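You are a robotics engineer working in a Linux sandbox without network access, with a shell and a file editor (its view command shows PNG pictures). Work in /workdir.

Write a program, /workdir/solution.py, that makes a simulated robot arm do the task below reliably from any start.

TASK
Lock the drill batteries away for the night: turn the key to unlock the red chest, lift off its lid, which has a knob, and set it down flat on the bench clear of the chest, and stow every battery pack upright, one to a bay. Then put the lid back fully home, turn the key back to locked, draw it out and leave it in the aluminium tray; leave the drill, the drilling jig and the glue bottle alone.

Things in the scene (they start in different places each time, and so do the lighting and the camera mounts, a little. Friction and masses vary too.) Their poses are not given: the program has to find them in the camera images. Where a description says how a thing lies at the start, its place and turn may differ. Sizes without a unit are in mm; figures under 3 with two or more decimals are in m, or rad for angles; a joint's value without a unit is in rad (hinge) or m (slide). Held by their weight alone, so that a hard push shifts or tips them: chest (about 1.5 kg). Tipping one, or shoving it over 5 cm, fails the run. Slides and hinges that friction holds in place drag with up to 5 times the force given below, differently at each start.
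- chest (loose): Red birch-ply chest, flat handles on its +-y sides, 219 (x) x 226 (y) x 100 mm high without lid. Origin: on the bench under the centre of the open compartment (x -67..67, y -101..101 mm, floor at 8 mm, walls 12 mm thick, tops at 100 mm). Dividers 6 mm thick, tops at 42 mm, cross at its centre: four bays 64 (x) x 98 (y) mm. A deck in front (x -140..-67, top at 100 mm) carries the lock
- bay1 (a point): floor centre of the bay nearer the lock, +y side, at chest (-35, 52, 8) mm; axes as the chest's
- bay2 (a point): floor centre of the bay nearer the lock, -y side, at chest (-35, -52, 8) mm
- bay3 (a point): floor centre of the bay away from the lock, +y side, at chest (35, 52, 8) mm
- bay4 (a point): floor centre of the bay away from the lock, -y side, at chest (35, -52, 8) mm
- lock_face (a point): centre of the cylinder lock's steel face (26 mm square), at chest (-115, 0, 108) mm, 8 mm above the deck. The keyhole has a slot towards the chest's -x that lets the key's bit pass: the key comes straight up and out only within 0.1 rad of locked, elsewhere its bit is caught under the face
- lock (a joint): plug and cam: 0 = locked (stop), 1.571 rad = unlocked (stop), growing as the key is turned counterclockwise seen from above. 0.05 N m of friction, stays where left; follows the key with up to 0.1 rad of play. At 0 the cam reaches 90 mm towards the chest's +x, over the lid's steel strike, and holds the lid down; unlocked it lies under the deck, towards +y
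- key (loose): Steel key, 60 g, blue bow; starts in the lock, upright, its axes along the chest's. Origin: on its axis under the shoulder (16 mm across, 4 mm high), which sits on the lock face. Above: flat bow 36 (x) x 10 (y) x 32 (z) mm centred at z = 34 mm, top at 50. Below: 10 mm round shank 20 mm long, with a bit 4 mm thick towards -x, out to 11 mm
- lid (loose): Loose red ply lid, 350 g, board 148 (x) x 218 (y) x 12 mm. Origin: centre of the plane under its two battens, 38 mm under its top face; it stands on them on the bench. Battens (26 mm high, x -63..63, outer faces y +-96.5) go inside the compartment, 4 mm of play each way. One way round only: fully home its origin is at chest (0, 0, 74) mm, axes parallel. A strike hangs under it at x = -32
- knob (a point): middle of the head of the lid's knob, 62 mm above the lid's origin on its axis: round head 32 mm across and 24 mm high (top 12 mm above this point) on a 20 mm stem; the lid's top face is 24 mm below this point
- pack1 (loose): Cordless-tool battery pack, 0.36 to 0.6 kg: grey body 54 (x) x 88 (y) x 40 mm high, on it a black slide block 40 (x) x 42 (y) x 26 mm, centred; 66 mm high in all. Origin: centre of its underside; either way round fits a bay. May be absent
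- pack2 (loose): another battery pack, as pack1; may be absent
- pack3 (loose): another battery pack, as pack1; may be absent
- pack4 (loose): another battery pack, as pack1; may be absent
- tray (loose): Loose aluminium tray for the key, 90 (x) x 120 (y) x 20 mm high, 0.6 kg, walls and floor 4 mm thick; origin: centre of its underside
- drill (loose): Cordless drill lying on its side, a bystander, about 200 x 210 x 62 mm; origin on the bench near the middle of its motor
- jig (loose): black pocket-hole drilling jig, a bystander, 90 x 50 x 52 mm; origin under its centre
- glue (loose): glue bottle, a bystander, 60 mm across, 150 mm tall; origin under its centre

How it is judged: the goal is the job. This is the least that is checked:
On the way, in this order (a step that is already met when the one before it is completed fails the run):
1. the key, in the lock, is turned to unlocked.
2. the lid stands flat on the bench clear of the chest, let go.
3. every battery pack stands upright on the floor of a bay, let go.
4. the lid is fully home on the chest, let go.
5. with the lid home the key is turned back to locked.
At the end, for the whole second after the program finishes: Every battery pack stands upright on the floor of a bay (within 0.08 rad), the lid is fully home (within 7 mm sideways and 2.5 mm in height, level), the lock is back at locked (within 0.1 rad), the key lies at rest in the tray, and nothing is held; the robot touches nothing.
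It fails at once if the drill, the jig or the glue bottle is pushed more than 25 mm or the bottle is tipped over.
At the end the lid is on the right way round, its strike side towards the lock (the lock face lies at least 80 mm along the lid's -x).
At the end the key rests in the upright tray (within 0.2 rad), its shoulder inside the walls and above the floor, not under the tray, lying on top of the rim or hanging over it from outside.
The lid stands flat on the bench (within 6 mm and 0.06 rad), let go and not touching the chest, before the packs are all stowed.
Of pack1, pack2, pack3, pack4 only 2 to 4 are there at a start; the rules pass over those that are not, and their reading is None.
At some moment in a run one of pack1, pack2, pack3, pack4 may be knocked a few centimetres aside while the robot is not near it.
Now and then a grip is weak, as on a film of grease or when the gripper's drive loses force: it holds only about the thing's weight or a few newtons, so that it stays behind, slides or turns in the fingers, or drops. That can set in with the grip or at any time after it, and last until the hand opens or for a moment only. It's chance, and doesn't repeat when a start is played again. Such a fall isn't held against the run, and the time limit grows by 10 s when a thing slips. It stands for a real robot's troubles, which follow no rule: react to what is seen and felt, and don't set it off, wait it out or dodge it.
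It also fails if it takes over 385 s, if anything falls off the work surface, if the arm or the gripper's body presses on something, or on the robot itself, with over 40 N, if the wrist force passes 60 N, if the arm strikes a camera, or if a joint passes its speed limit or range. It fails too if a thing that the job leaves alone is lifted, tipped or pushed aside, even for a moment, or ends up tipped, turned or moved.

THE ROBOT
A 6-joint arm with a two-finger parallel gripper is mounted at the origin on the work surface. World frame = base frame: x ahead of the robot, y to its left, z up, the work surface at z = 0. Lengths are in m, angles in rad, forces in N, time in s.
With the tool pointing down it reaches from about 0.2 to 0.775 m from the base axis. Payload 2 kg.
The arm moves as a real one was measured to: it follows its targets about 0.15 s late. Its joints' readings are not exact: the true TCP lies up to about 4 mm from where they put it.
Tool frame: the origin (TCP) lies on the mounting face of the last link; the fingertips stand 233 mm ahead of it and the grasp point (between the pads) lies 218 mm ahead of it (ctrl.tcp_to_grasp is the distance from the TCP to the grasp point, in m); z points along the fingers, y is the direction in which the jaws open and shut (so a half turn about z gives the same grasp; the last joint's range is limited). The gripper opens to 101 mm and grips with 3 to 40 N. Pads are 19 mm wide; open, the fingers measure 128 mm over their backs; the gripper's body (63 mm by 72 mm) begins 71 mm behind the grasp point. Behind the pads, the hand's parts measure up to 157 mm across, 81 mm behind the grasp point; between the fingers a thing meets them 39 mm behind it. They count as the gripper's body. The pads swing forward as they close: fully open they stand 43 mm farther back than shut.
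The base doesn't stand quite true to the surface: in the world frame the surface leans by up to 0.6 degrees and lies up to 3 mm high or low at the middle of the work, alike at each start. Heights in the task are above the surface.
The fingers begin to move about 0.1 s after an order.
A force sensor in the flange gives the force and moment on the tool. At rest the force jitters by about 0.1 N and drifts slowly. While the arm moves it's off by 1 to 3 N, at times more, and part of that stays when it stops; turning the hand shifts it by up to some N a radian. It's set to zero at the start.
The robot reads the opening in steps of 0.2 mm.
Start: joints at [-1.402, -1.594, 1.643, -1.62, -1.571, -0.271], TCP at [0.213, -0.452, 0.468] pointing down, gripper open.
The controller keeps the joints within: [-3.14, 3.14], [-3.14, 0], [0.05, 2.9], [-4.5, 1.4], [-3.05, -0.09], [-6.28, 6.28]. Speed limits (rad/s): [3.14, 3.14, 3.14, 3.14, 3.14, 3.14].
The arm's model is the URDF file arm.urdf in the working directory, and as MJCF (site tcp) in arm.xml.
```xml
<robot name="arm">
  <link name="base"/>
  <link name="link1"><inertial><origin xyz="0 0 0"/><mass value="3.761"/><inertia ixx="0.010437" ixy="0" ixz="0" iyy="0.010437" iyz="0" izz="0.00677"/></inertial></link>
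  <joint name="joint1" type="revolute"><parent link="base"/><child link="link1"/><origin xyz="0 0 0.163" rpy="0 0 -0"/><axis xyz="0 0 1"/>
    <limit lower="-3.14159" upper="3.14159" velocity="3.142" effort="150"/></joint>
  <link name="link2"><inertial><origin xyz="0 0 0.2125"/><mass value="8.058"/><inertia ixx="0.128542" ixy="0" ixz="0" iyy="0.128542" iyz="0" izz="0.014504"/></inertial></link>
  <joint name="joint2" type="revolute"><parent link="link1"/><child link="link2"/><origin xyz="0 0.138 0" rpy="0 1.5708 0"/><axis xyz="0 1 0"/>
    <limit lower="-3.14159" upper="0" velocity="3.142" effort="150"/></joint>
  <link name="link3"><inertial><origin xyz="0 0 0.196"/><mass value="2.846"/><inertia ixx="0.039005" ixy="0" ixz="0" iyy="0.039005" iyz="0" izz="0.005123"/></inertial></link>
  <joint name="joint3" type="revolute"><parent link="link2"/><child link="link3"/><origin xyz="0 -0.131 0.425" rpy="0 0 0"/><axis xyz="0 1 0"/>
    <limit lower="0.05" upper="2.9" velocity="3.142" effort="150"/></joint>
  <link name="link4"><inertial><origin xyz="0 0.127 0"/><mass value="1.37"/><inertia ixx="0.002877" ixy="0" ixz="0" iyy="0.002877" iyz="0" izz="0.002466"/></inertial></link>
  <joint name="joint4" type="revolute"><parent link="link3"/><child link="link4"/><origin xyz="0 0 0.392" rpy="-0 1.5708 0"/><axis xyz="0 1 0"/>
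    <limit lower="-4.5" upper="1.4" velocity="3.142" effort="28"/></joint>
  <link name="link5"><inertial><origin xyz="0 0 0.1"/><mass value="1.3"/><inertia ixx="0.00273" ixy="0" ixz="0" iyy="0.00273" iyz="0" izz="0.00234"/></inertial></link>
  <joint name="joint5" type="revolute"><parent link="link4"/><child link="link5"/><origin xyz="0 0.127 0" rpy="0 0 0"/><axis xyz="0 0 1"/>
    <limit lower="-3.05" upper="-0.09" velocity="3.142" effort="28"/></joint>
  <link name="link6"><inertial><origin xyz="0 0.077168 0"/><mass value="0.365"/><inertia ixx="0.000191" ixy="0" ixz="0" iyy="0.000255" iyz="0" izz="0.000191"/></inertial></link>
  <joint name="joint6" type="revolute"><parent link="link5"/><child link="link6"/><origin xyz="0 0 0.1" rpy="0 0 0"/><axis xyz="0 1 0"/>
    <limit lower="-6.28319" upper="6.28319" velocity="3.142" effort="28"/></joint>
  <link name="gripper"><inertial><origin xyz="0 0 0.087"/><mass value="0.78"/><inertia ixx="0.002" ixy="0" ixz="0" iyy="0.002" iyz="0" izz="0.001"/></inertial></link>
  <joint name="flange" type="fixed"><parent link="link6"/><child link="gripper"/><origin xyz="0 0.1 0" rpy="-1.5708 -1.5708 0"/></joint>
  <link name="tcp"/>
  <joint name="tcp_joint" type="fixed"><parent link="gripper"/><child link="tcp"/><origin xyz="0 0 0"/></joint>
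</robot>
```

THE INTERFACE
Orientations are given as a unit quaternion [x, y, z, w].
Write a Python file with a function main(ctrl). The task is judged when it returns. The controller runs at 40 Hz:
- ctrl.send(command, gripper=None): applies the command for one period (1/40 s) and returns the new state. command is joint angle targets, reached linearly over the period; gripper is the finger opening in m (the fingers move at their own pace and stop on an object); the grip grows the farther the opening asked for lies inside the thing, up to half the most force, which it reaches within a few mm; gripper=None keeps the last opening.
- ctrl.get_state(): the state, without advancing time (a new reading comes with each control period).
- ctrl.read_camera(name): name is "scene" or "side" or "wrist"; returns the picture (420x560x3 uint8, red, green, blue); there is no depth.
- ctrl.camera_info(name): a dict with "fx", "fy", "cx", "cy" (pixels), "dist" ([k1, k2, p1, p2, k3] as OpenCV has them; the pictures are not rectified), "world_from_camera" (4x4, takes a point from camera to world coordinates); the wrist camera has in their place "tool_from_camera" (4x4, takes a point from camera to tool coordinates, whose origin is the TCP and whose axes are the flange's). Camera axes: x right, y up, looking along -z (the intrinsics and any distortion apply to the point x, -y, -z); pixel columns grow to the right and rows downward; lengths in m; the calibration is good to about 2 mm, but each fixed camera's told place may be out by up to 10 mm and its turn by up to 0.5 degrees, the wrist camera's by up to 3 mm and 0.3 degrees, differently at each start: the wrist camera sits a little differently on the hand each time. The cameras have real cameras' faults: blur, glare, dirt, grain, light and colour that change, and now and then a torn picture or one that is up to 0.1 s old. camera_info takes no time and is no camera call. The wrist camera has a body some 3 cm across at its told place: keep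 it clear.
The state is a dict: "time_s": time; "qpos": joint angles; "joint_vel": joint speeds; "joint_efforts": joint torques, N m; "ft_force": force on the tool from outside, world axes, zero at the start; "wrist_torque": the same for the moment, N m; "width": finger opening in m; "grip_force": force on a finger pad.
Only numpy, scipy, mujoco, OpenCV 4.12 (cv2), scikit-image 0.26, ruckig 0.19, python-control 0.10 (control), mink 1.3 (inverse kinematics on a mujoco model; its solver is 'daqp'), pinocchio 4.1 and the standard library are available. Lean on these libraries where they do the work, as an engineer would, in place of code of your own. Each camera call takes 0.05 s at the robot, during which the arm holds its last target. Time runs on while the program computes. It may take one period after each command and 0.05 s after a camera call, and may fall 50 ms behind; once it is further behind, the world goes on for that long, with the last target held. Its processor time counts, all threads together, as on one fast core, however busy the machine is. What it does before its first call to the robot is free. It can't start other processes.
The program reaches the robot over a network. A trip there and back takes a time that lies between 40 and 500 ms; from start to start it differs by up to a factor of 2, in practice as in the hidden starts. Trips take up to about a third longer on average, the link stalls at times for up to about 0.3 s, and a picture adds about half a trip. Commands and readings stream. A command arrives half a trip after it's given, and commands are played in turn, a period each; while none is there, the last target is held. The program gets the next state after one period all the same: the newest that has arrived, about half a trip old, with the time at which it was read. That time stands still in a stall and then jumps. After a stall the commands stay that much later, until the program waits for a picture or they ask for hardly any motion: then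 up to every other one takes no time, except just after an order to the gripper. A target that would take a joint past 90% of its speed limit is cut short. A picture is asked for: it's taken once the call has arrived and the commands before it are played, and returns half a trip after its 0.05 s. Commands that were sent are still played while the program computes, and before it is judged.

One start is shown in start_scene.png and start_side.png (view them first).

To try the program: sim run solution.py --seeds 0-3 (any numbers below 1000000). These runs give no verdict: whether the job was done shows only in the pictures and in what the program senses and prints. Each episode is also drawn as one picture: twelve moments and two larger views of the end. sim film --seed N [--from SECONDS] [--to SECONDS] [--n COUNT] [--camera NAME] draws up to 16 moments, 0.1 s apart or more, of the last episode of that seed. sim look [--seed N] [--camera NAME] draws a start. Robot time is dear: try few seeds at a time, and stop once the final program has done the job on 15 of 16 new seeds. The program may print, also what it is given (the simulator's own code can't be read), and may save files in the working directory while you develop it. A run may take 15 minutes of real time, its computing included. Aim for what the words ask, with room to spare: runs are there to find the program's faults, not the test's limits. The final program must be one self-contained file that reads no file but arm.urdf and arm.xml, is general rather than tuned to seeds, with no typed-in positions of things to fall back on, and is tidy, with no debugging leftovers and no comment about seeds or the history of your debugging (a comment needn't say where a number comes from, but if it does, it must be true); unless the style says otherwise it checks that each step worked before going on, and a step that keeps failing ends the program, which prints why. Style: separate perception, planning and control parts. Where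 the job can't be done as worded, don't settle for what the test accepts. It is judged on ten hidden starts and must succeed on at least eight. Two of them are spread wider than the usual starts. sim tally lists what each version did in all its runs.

```bash
cd /workdir; ls -la; cat arm.xml; sim --help; nproc; which python python3
```

View /workdir/start_scene.png

View /workdir/start_side.png

```text
total 640
drwxr-xr-x  3 agent agent   4096 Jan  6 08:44 .
drwxr-xr-x 23 root  root    4096 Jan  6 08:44 ..
-rw-r--r--  1 agent agent   2849 Jan  1  1970 arm.urdf
-rw-r--r--  1 agent agent   1904 Jan  1  1970 arm.xml
drwxr-xr-x  2 agent agent   4096 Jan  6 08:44 pics
-rw-r--r--  1 agent agent 350892 Jan  1  1970 start_scene.png
-rw-r--r--  1 agent agent 279458 Jan  1  1970 start_side.png
<mujoco model="arm">
  <compiler angle="radian" eulerseq="XYZ"/>
  <worldbody>
    <body name="link1" pos="0 0 0.163" euler="0 0 -0">
      <joint name="joint1" axis="0 0 1" range="-3.14159 3.14159" armature="2.91"/>
      <inertial pos="0 0 0" mass="3.761" fullinertia="0.010437 0.010437 0.00677 0 0 0"/>
      <body name="link2" pos="0 0.138 0" euler="0 1.5708 0">
        <joint name="joint2" axis="0 1 0" range="-3.14159 0" armature="2.91"/>
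        <inertial pos="0 0 0.2125" mass="8.058" fullinertia="0.128542 0.128542 0.014504 0 0 0"/>
        <body name="link3" pos="0 -0.131 0.425" euler="0 0 0">
          <joint name="joint3" axis="0 1 0" range="0.05 2.9" armature="2.58"/>
          <inertial pos="0 0 0.196" mass="2.846" fullinertia="0.039005 0.039005 0.005123 0 0 0"/>
          <body name="link4" pos="0 0 0.392" euler="-0 1.5708 0">
            <joint name="joint4" axis="0 1 0" range="-4.5 1.4" armature="0.302"/>
            <inertial pos="0 0.127 0" mass="1.37" fullinertia="0.002877 0.002877 0.002466 0 0 0"/>
            <body name="link5" pos="0 0.127 0" euler="0 0 0">
              <joint name="joint5" axis="0 0 1" range="-3.05 -0.09" armature="0.297"/>
              <inertial pos="0 0 0.1" mass="1.3" fullinertia="0.00273 0.00273 0.00234 0 0 0"/>
              <body name="link6" pos="0 0 0.1" euler="0 0 0">
                <joint name="joint6" axis="0 1 0" range="-6.28319 6.28319" armature="0.292"/>
                <inertial pos="0 0.077168 0" mass="0.365" fullinertia="0.000191 0.000255 0.000191 0 0 0"/>
                <body name="gripper" pos="0 0.1 0" euler="-1.5708 -1.5708 0">
                  <inertial pos="0 0 0.087" mass="0.78" diaginertia="0.002 0.002 0.001"/>
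                  <site name="tcp" pos="0 0 0"/>
                </body>
              </body>
            </body>
          </body>
        </body>
      </body>
    </body>
  </worldbody>
</mujoco>usage: sim [-h] {run,look,film,tally} ...

positional arguments:
  {run,look,film,tally}

options:
  -h, --help            show this help message and exit
4
/bin/python
/bin/python3
```

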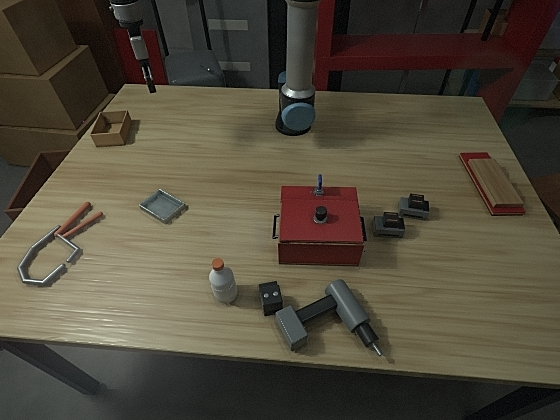

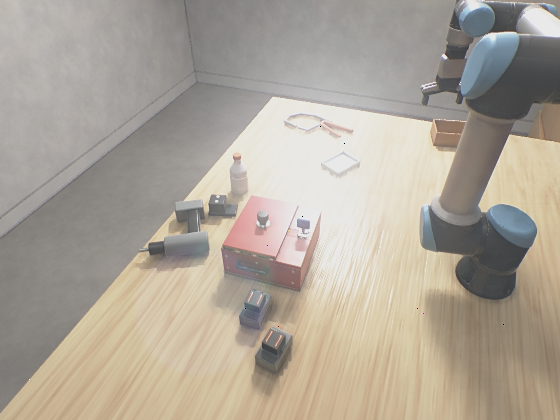

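```bash
cd /workdir; sim run -h; sim look -h; sim film -h; sim tally -h; for s in 0 1 2 3 4 5 6 7; do sim look --seed $s; done; ls pics
```

```text
usage: sim run [-h] [--seeds SEEDS] [--film] program

positional arguments:
  program

options:
  -h, --help     show this help message and exit
  --seeds SEEDS
  --film
usage: sim look [-h] [--seed SEED] [--camera CAMERA]

options:
  -h, --help       show this help message and exit
  --seed SEED
  --camera CAMERA
usage: sim film [-h] [--seed SEED] [--from START] [--to STOP] [--n N]
                [--camera CAMERA]

options:
  -h, --help       show this help message and exit
  --seed SEED
  --from START
  --to STOP
  --n N
  --camera CAMERA
usage: sim tally [-h] [program]

positional arguments:
  program

options:
  -h, --help  show this help message and exit
picture: /workdir/pics/look_1.png
picture: /workdir/pics/look_2.png
picture: /workdir/pics/look_3.png
picture: /workdir/pics/look_4.png
picture: /workdir/pics/look_5.png
picture: /workdir/pics/look_6.png
picture: /workdir/pics/look_7.png
picture: /workdir/pics/look_8.png
look_1.png
look_2.png
look_3.png
look_4.png
look_5.png
look_6.png
look_7.png
look_8.png
```

```bash
cd /workdir; python -c "
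import cv2,numpy as np
I=[cv2.imread(f'pics/look_{i}.png') for i in range(1,9)]
print(I[0].shape)
cv2.imwrite('m.png',np.vstack([np.hstack(I[i:i+2]) for i in range(0,8,2)]) if I[0].shape[1]<700 else np.vstack(I[:4]))
"
```

View /workdir/m.png

```text
(420, 560, 3)
```

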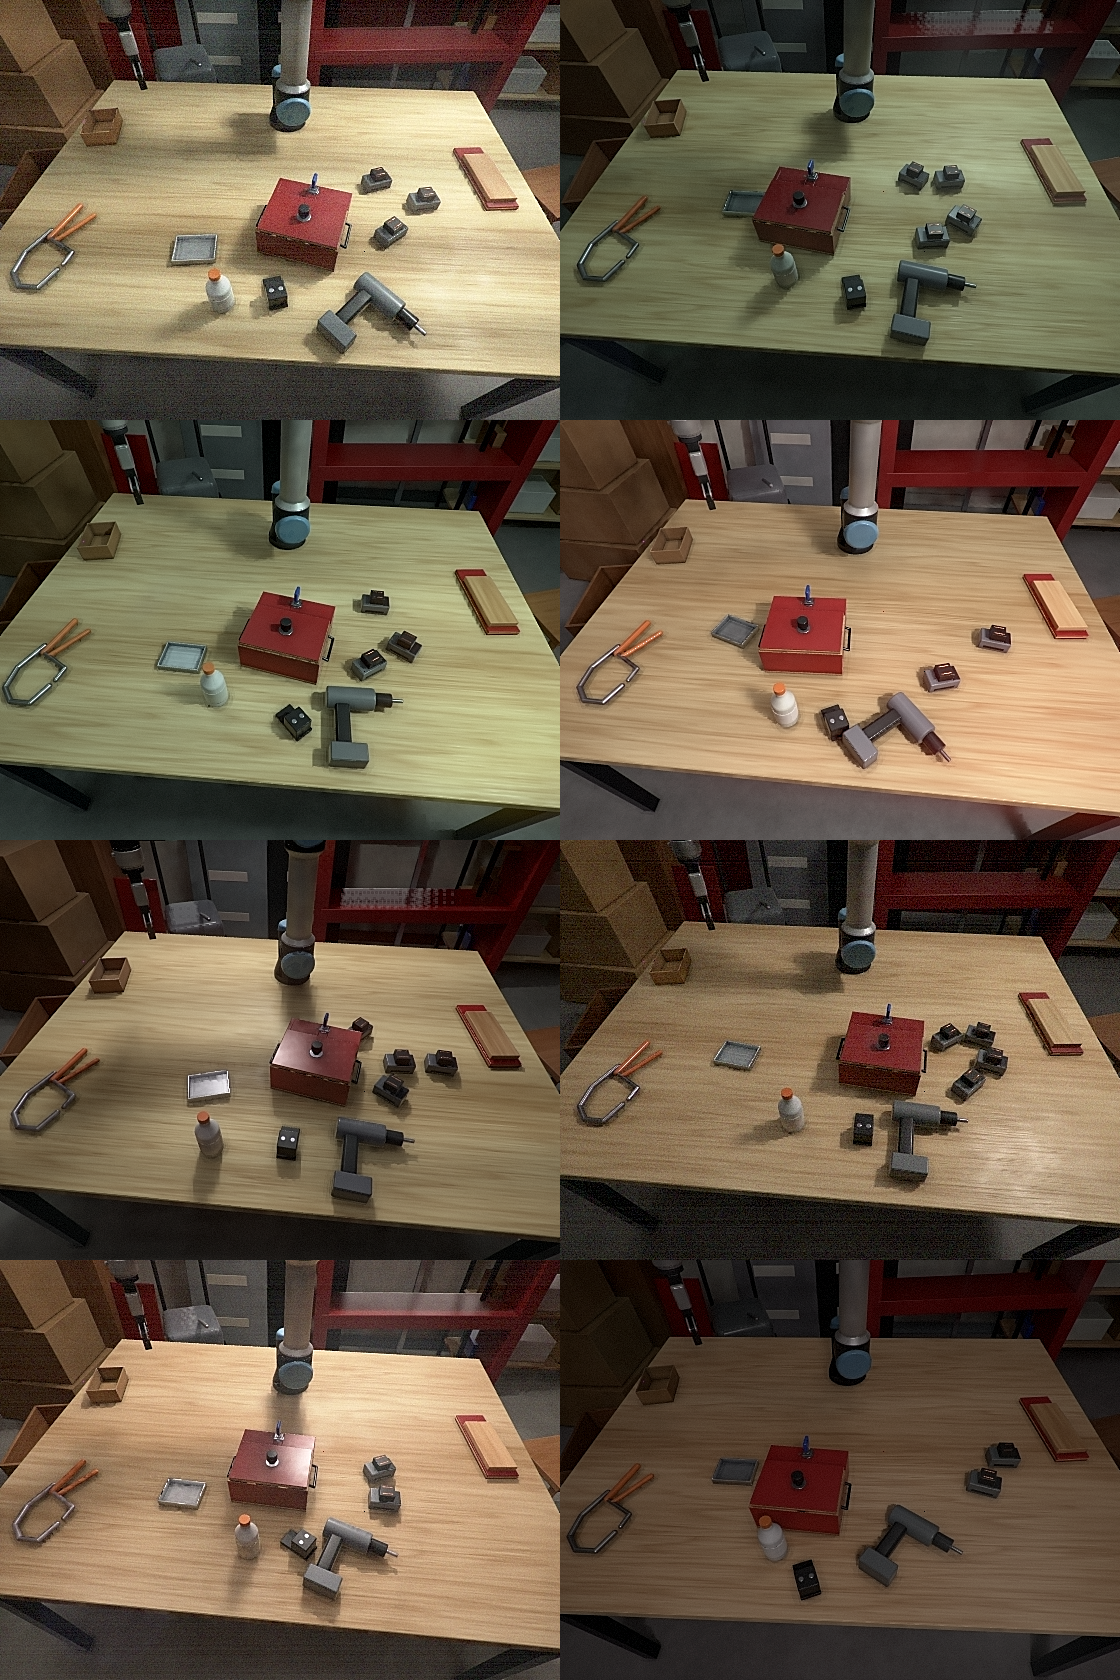

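```bash
cd /workdir; mkdir -p data; cat > p0.py <<'E'
import numpy as np, cv2, time
def main(ctrl):
    np.set_printoptions(precision=4,suppress=True)
    for n in ['scene','side','wrist']:
        print(n,ctrl.camera_info(n))
    print(ctrl.get_state(), ctrl.tcp_to_grasp, [a for a in dir(ctrl) if a[0]!='_'])
    for n in ['scene','side','wrist']:
        im=ctrl.read_camera(n); print(ctrl.get_state()['time_s'])
        cv2.imwrite(f'data/p0_{n}.png',im[...,::-1])
    q=ctrl.get_state()['qpos']
    for i in range(60):
        s=ctrl.send(q,0.0)
        print(round(s['time_s'],3),s['width'],s['grip_force'],np.round(s['ft_force'],2))
    cv2.imwrite(f'data/p0_wrist2.png',ctrl.read_camera('wrist')[...,::-1])
E
time sim run p0.py --seeds 0; python -c "
import cv2,numpy as np
cv2.imwrite('m.png',np.hstack([cv2.imread('data/p0_wrist.png'),cv2.imread('data/p0_wrist2.png')]))"
```

View /workdir/m.png

```text
seed 0: ran (4.53 s)
  peaks (forces smoothed over 0.04 s; joint_speed as a share of its limit): {'wrist_N': 0.15, 'joint_speed': 0.0}
  printed:
    scene {'fx': 337.68875, 'fy': 337.21625, 'cx': 285.2575, 'cy': 217.64625, 'dist': array([0., 0., 0., 0., 0.]), 'world_from_camera': array([[-0.0527, -0.7664,  0.6402,  1.2024],
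           [ 0.9986, -0.0472,  0.0257,  0.0493],
           [ 0.0105,  0.6407,  0.7678,  0.8268],
           [ 0.    ,  0.    ,  0.    ,  1.    ]])}
    side {'fx': 405.63250000000005, 'fy': 405.63250000000005, 'cx': 279.5, 'cy': 209.5, 'dist': array([-0.,  0.,  0.,  0.,  0.]), 'world_from_camera': array([[-0.9184,  0.2518, -0.3053,  0.2439],
           [-0.3957, -0.597 ,  0.6979,  0.8603],
           [-0.0066,  0.7617,  0.6479,  0.8681],
           [ 0.    ,  0.    ,  0.    ,  1.    ]])}
    wrist {'fx': 430.84999999999997, 'fy': 430.84999999999997, 'cx': 278.71250000000003, 'cy': 175.375, 'dist': array([ 0.16, -0.22,  0.  ,  0.  ,  0.  ]), 'tool_from_camera': array([[ 0.0006,  0.9322,  0.3621,  0.0804],
           [ 1.    , -0.0006, -0.0003, -0.0121],
           [-0.    ,  0.3621, -0.9322,  0.06  ],
           [ 0.    ,  0.    ,  0.    ,  1.    ]])}
    {'time_s': 0.0, 'qpos': array([-1.4023, -1.5939,  1.6434, -1.6203, -1.5708, -0.2713]), 'joint_vel': array([ 0.0003, -0.0005, -0.0006, -0.0004, -0.001 , -0.0001]), 'joint_efforts': array([ -0.1098, -21.4767, -22.5012,  -2.3908,  -0.0074,   0.0016]), 'ft_force': array([0., 0., 0.]), 'wrist_torque': array([-0.0001, -0.0009,  0.0005]), 'grip_force': 0.0, 'width': 0.100835} 0.2185 ['PlanningError', 'camera_info', 'get_state', 'read_camera', 'send', 'tcp_to_grasp']
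    0.2667
    0.7417
    1.175
    1.175 0.100835 0.0 [ 0.06 -0.3  -0.19]
    1.2 0.100835 0.0 [ 0.1   0.13 -0.17]
    1.225 0.100835 0.0 [ 0.11 -0.13  0.2 ]
    1.25 0.100835 0.0 [-0.05 -0.01 -0.11]
    1.275 0.100835 0.0 [ 0.1  -0.12  0.03]
    1.283 0.100835 0.0 [ 0.17 -0.11 -0.01]
    1.308 0.100835 0.0 [0.02 0.1  0.22]
    1.333 0.100835 0.0 [-0.05  0.09  0.  ]
    1.358 0.100835 0.0 [-0.05 -0.11 -0.09]
    1.383 0.100835 0.0 [-0.09 -0.09  0.03]
    1.475 0.100835 0.0 [-0.1  -0.08 -0.2 ]
    1.5 0.100835 0.0 [-0.14 -0.01 -0.03]
    1.508 0.100835 0.0 [ 0.21  0.07 -0.09]
    1.533 0.100835 0.0 [-0.01  0.01  0.03]
    1.558 0.099975 0.0 [-0.22  0.03 -0.14]
    1.583 0.098685 0.0 [0.2  0.24 0.08]
    1.617 0.096535 0.0 [-0.04 -0.18 -0.04]
    1.642 0.0946 0.0 [ 0.2  -0.17  0.08]
    1.667 0.09245 0.0 [ 0.22  0.04 -0.08]
    1.692 0.090085 0.0 [ 0.1   0.03 -0.26]
    1.717 0.087505 0.0 [0.26 0.21 0.02]
    1.717 0.087505 0.0 [0.26 0.21 0.02]
    1.742 0.08471 0.0 [-0.01  0.06  0.21]
    1.767 0.081915 0.0 [ 0.13 -0.12 -0.11]
    1.792 0.07869 0.0 [ 0.09  0.22 -0.1 ]
    1.817 0.07525 0.0 [ 0.15 -0.05 -0.13]
    1.825 0.074175 0.0 [0.12 0.01 0.12]
    1.85 0.07052 0.0 [ 0.27  0.44 -0.15]
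    1.875 0.066865 0.0 [-0.15  0.1   0.02]
    1.9 0.06278 0.0 [ 0.19  0.29 -0.06]
    1.925 0.05891 0.0 [ 0.37  0.13 -0.16]
    1.975 0.05031 0.0 [ 0.07 -0.14 -0.04]
    2.0 0.045794999999999995 0.0 [ 0.07 -0.16  0.15]
    2.025 0.04128 0.0 [-0.04  0.19 -0.29]
    2.042 0.0387 0.0 [ 0.02 -0.1  -0.27]
    2.05 0.037625 0.0 [ 0.05 -0.21 -0.4 ]
    2.075 0.0344 0.0 [ 0.28  0.02 -0.32]
    2.1 0.031174999999999998 0.0 [ 0.13 -0.06 -0.17]
    2.125 0.02795 0.0 [-0.02 -0.03 -0.26]
    2.192 0.019565 0.0 [-0.1  -0.08 -0.38]
    2.217 0.01634 0.0 [ 0.06  0.08 -0.18]
    2.242 0.01333 0.0 [-0.01  0.01  0.03]
    2.25 0.012255 0.0 [-0.06  0.19 -0.27]
    2.25 0.012255 0.0 [-0.06  0.19 -0.27]
    2.275 0.00903 0.0 [ 0.04  0.33 -0.18]
    2.3 0.005805 0.0 [-0.01  0.11 -0.19]
    2.325 0.00258 0.0 [ 0.13 -0.14 -0.25]
    2.35 0.00043 0.0 [ 0.12 -0.08  0.19]
    2.367 0.000215 0.0 [-0.14  0.26 -0.21]
    2.392 0.0 0.0 [ 0.26  0.02 -0.41]
    2.417 0.0 0.0 [ 0.05 -0.03 -0.4 ]
    2.442 -0.0 0.0 [ 0.    0.14 -0.06]
    2.5 -0.0 0.0 [0.01 0.04 0.23]
    2.525 -0.0 0.0 [ 0.05 -0.03 -0.06]
    2.55 -0.0 0.0 [ 0.1  -0.02 -0.28]
    2.592 -0.0 0.0 [ 0.11  0.13 -0.2 ]
    2.617 -0.0 0.0 [ 0.14  0.11 -0.15]
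    2.642 -0.0 0.0 [ 0.04  0.21 -0.29]
    2.667 -0.0 0.0 [ 0.03  0.06 -0.07]
    2.7 -0.0 0.0 [ 0.19  0.27 -0.14]
seed 0 drawn, picture: /workdir/pics/film_1_0.png
1 run

real	0m9.095s
user	0m0.036s
sys	0m0.018s
```

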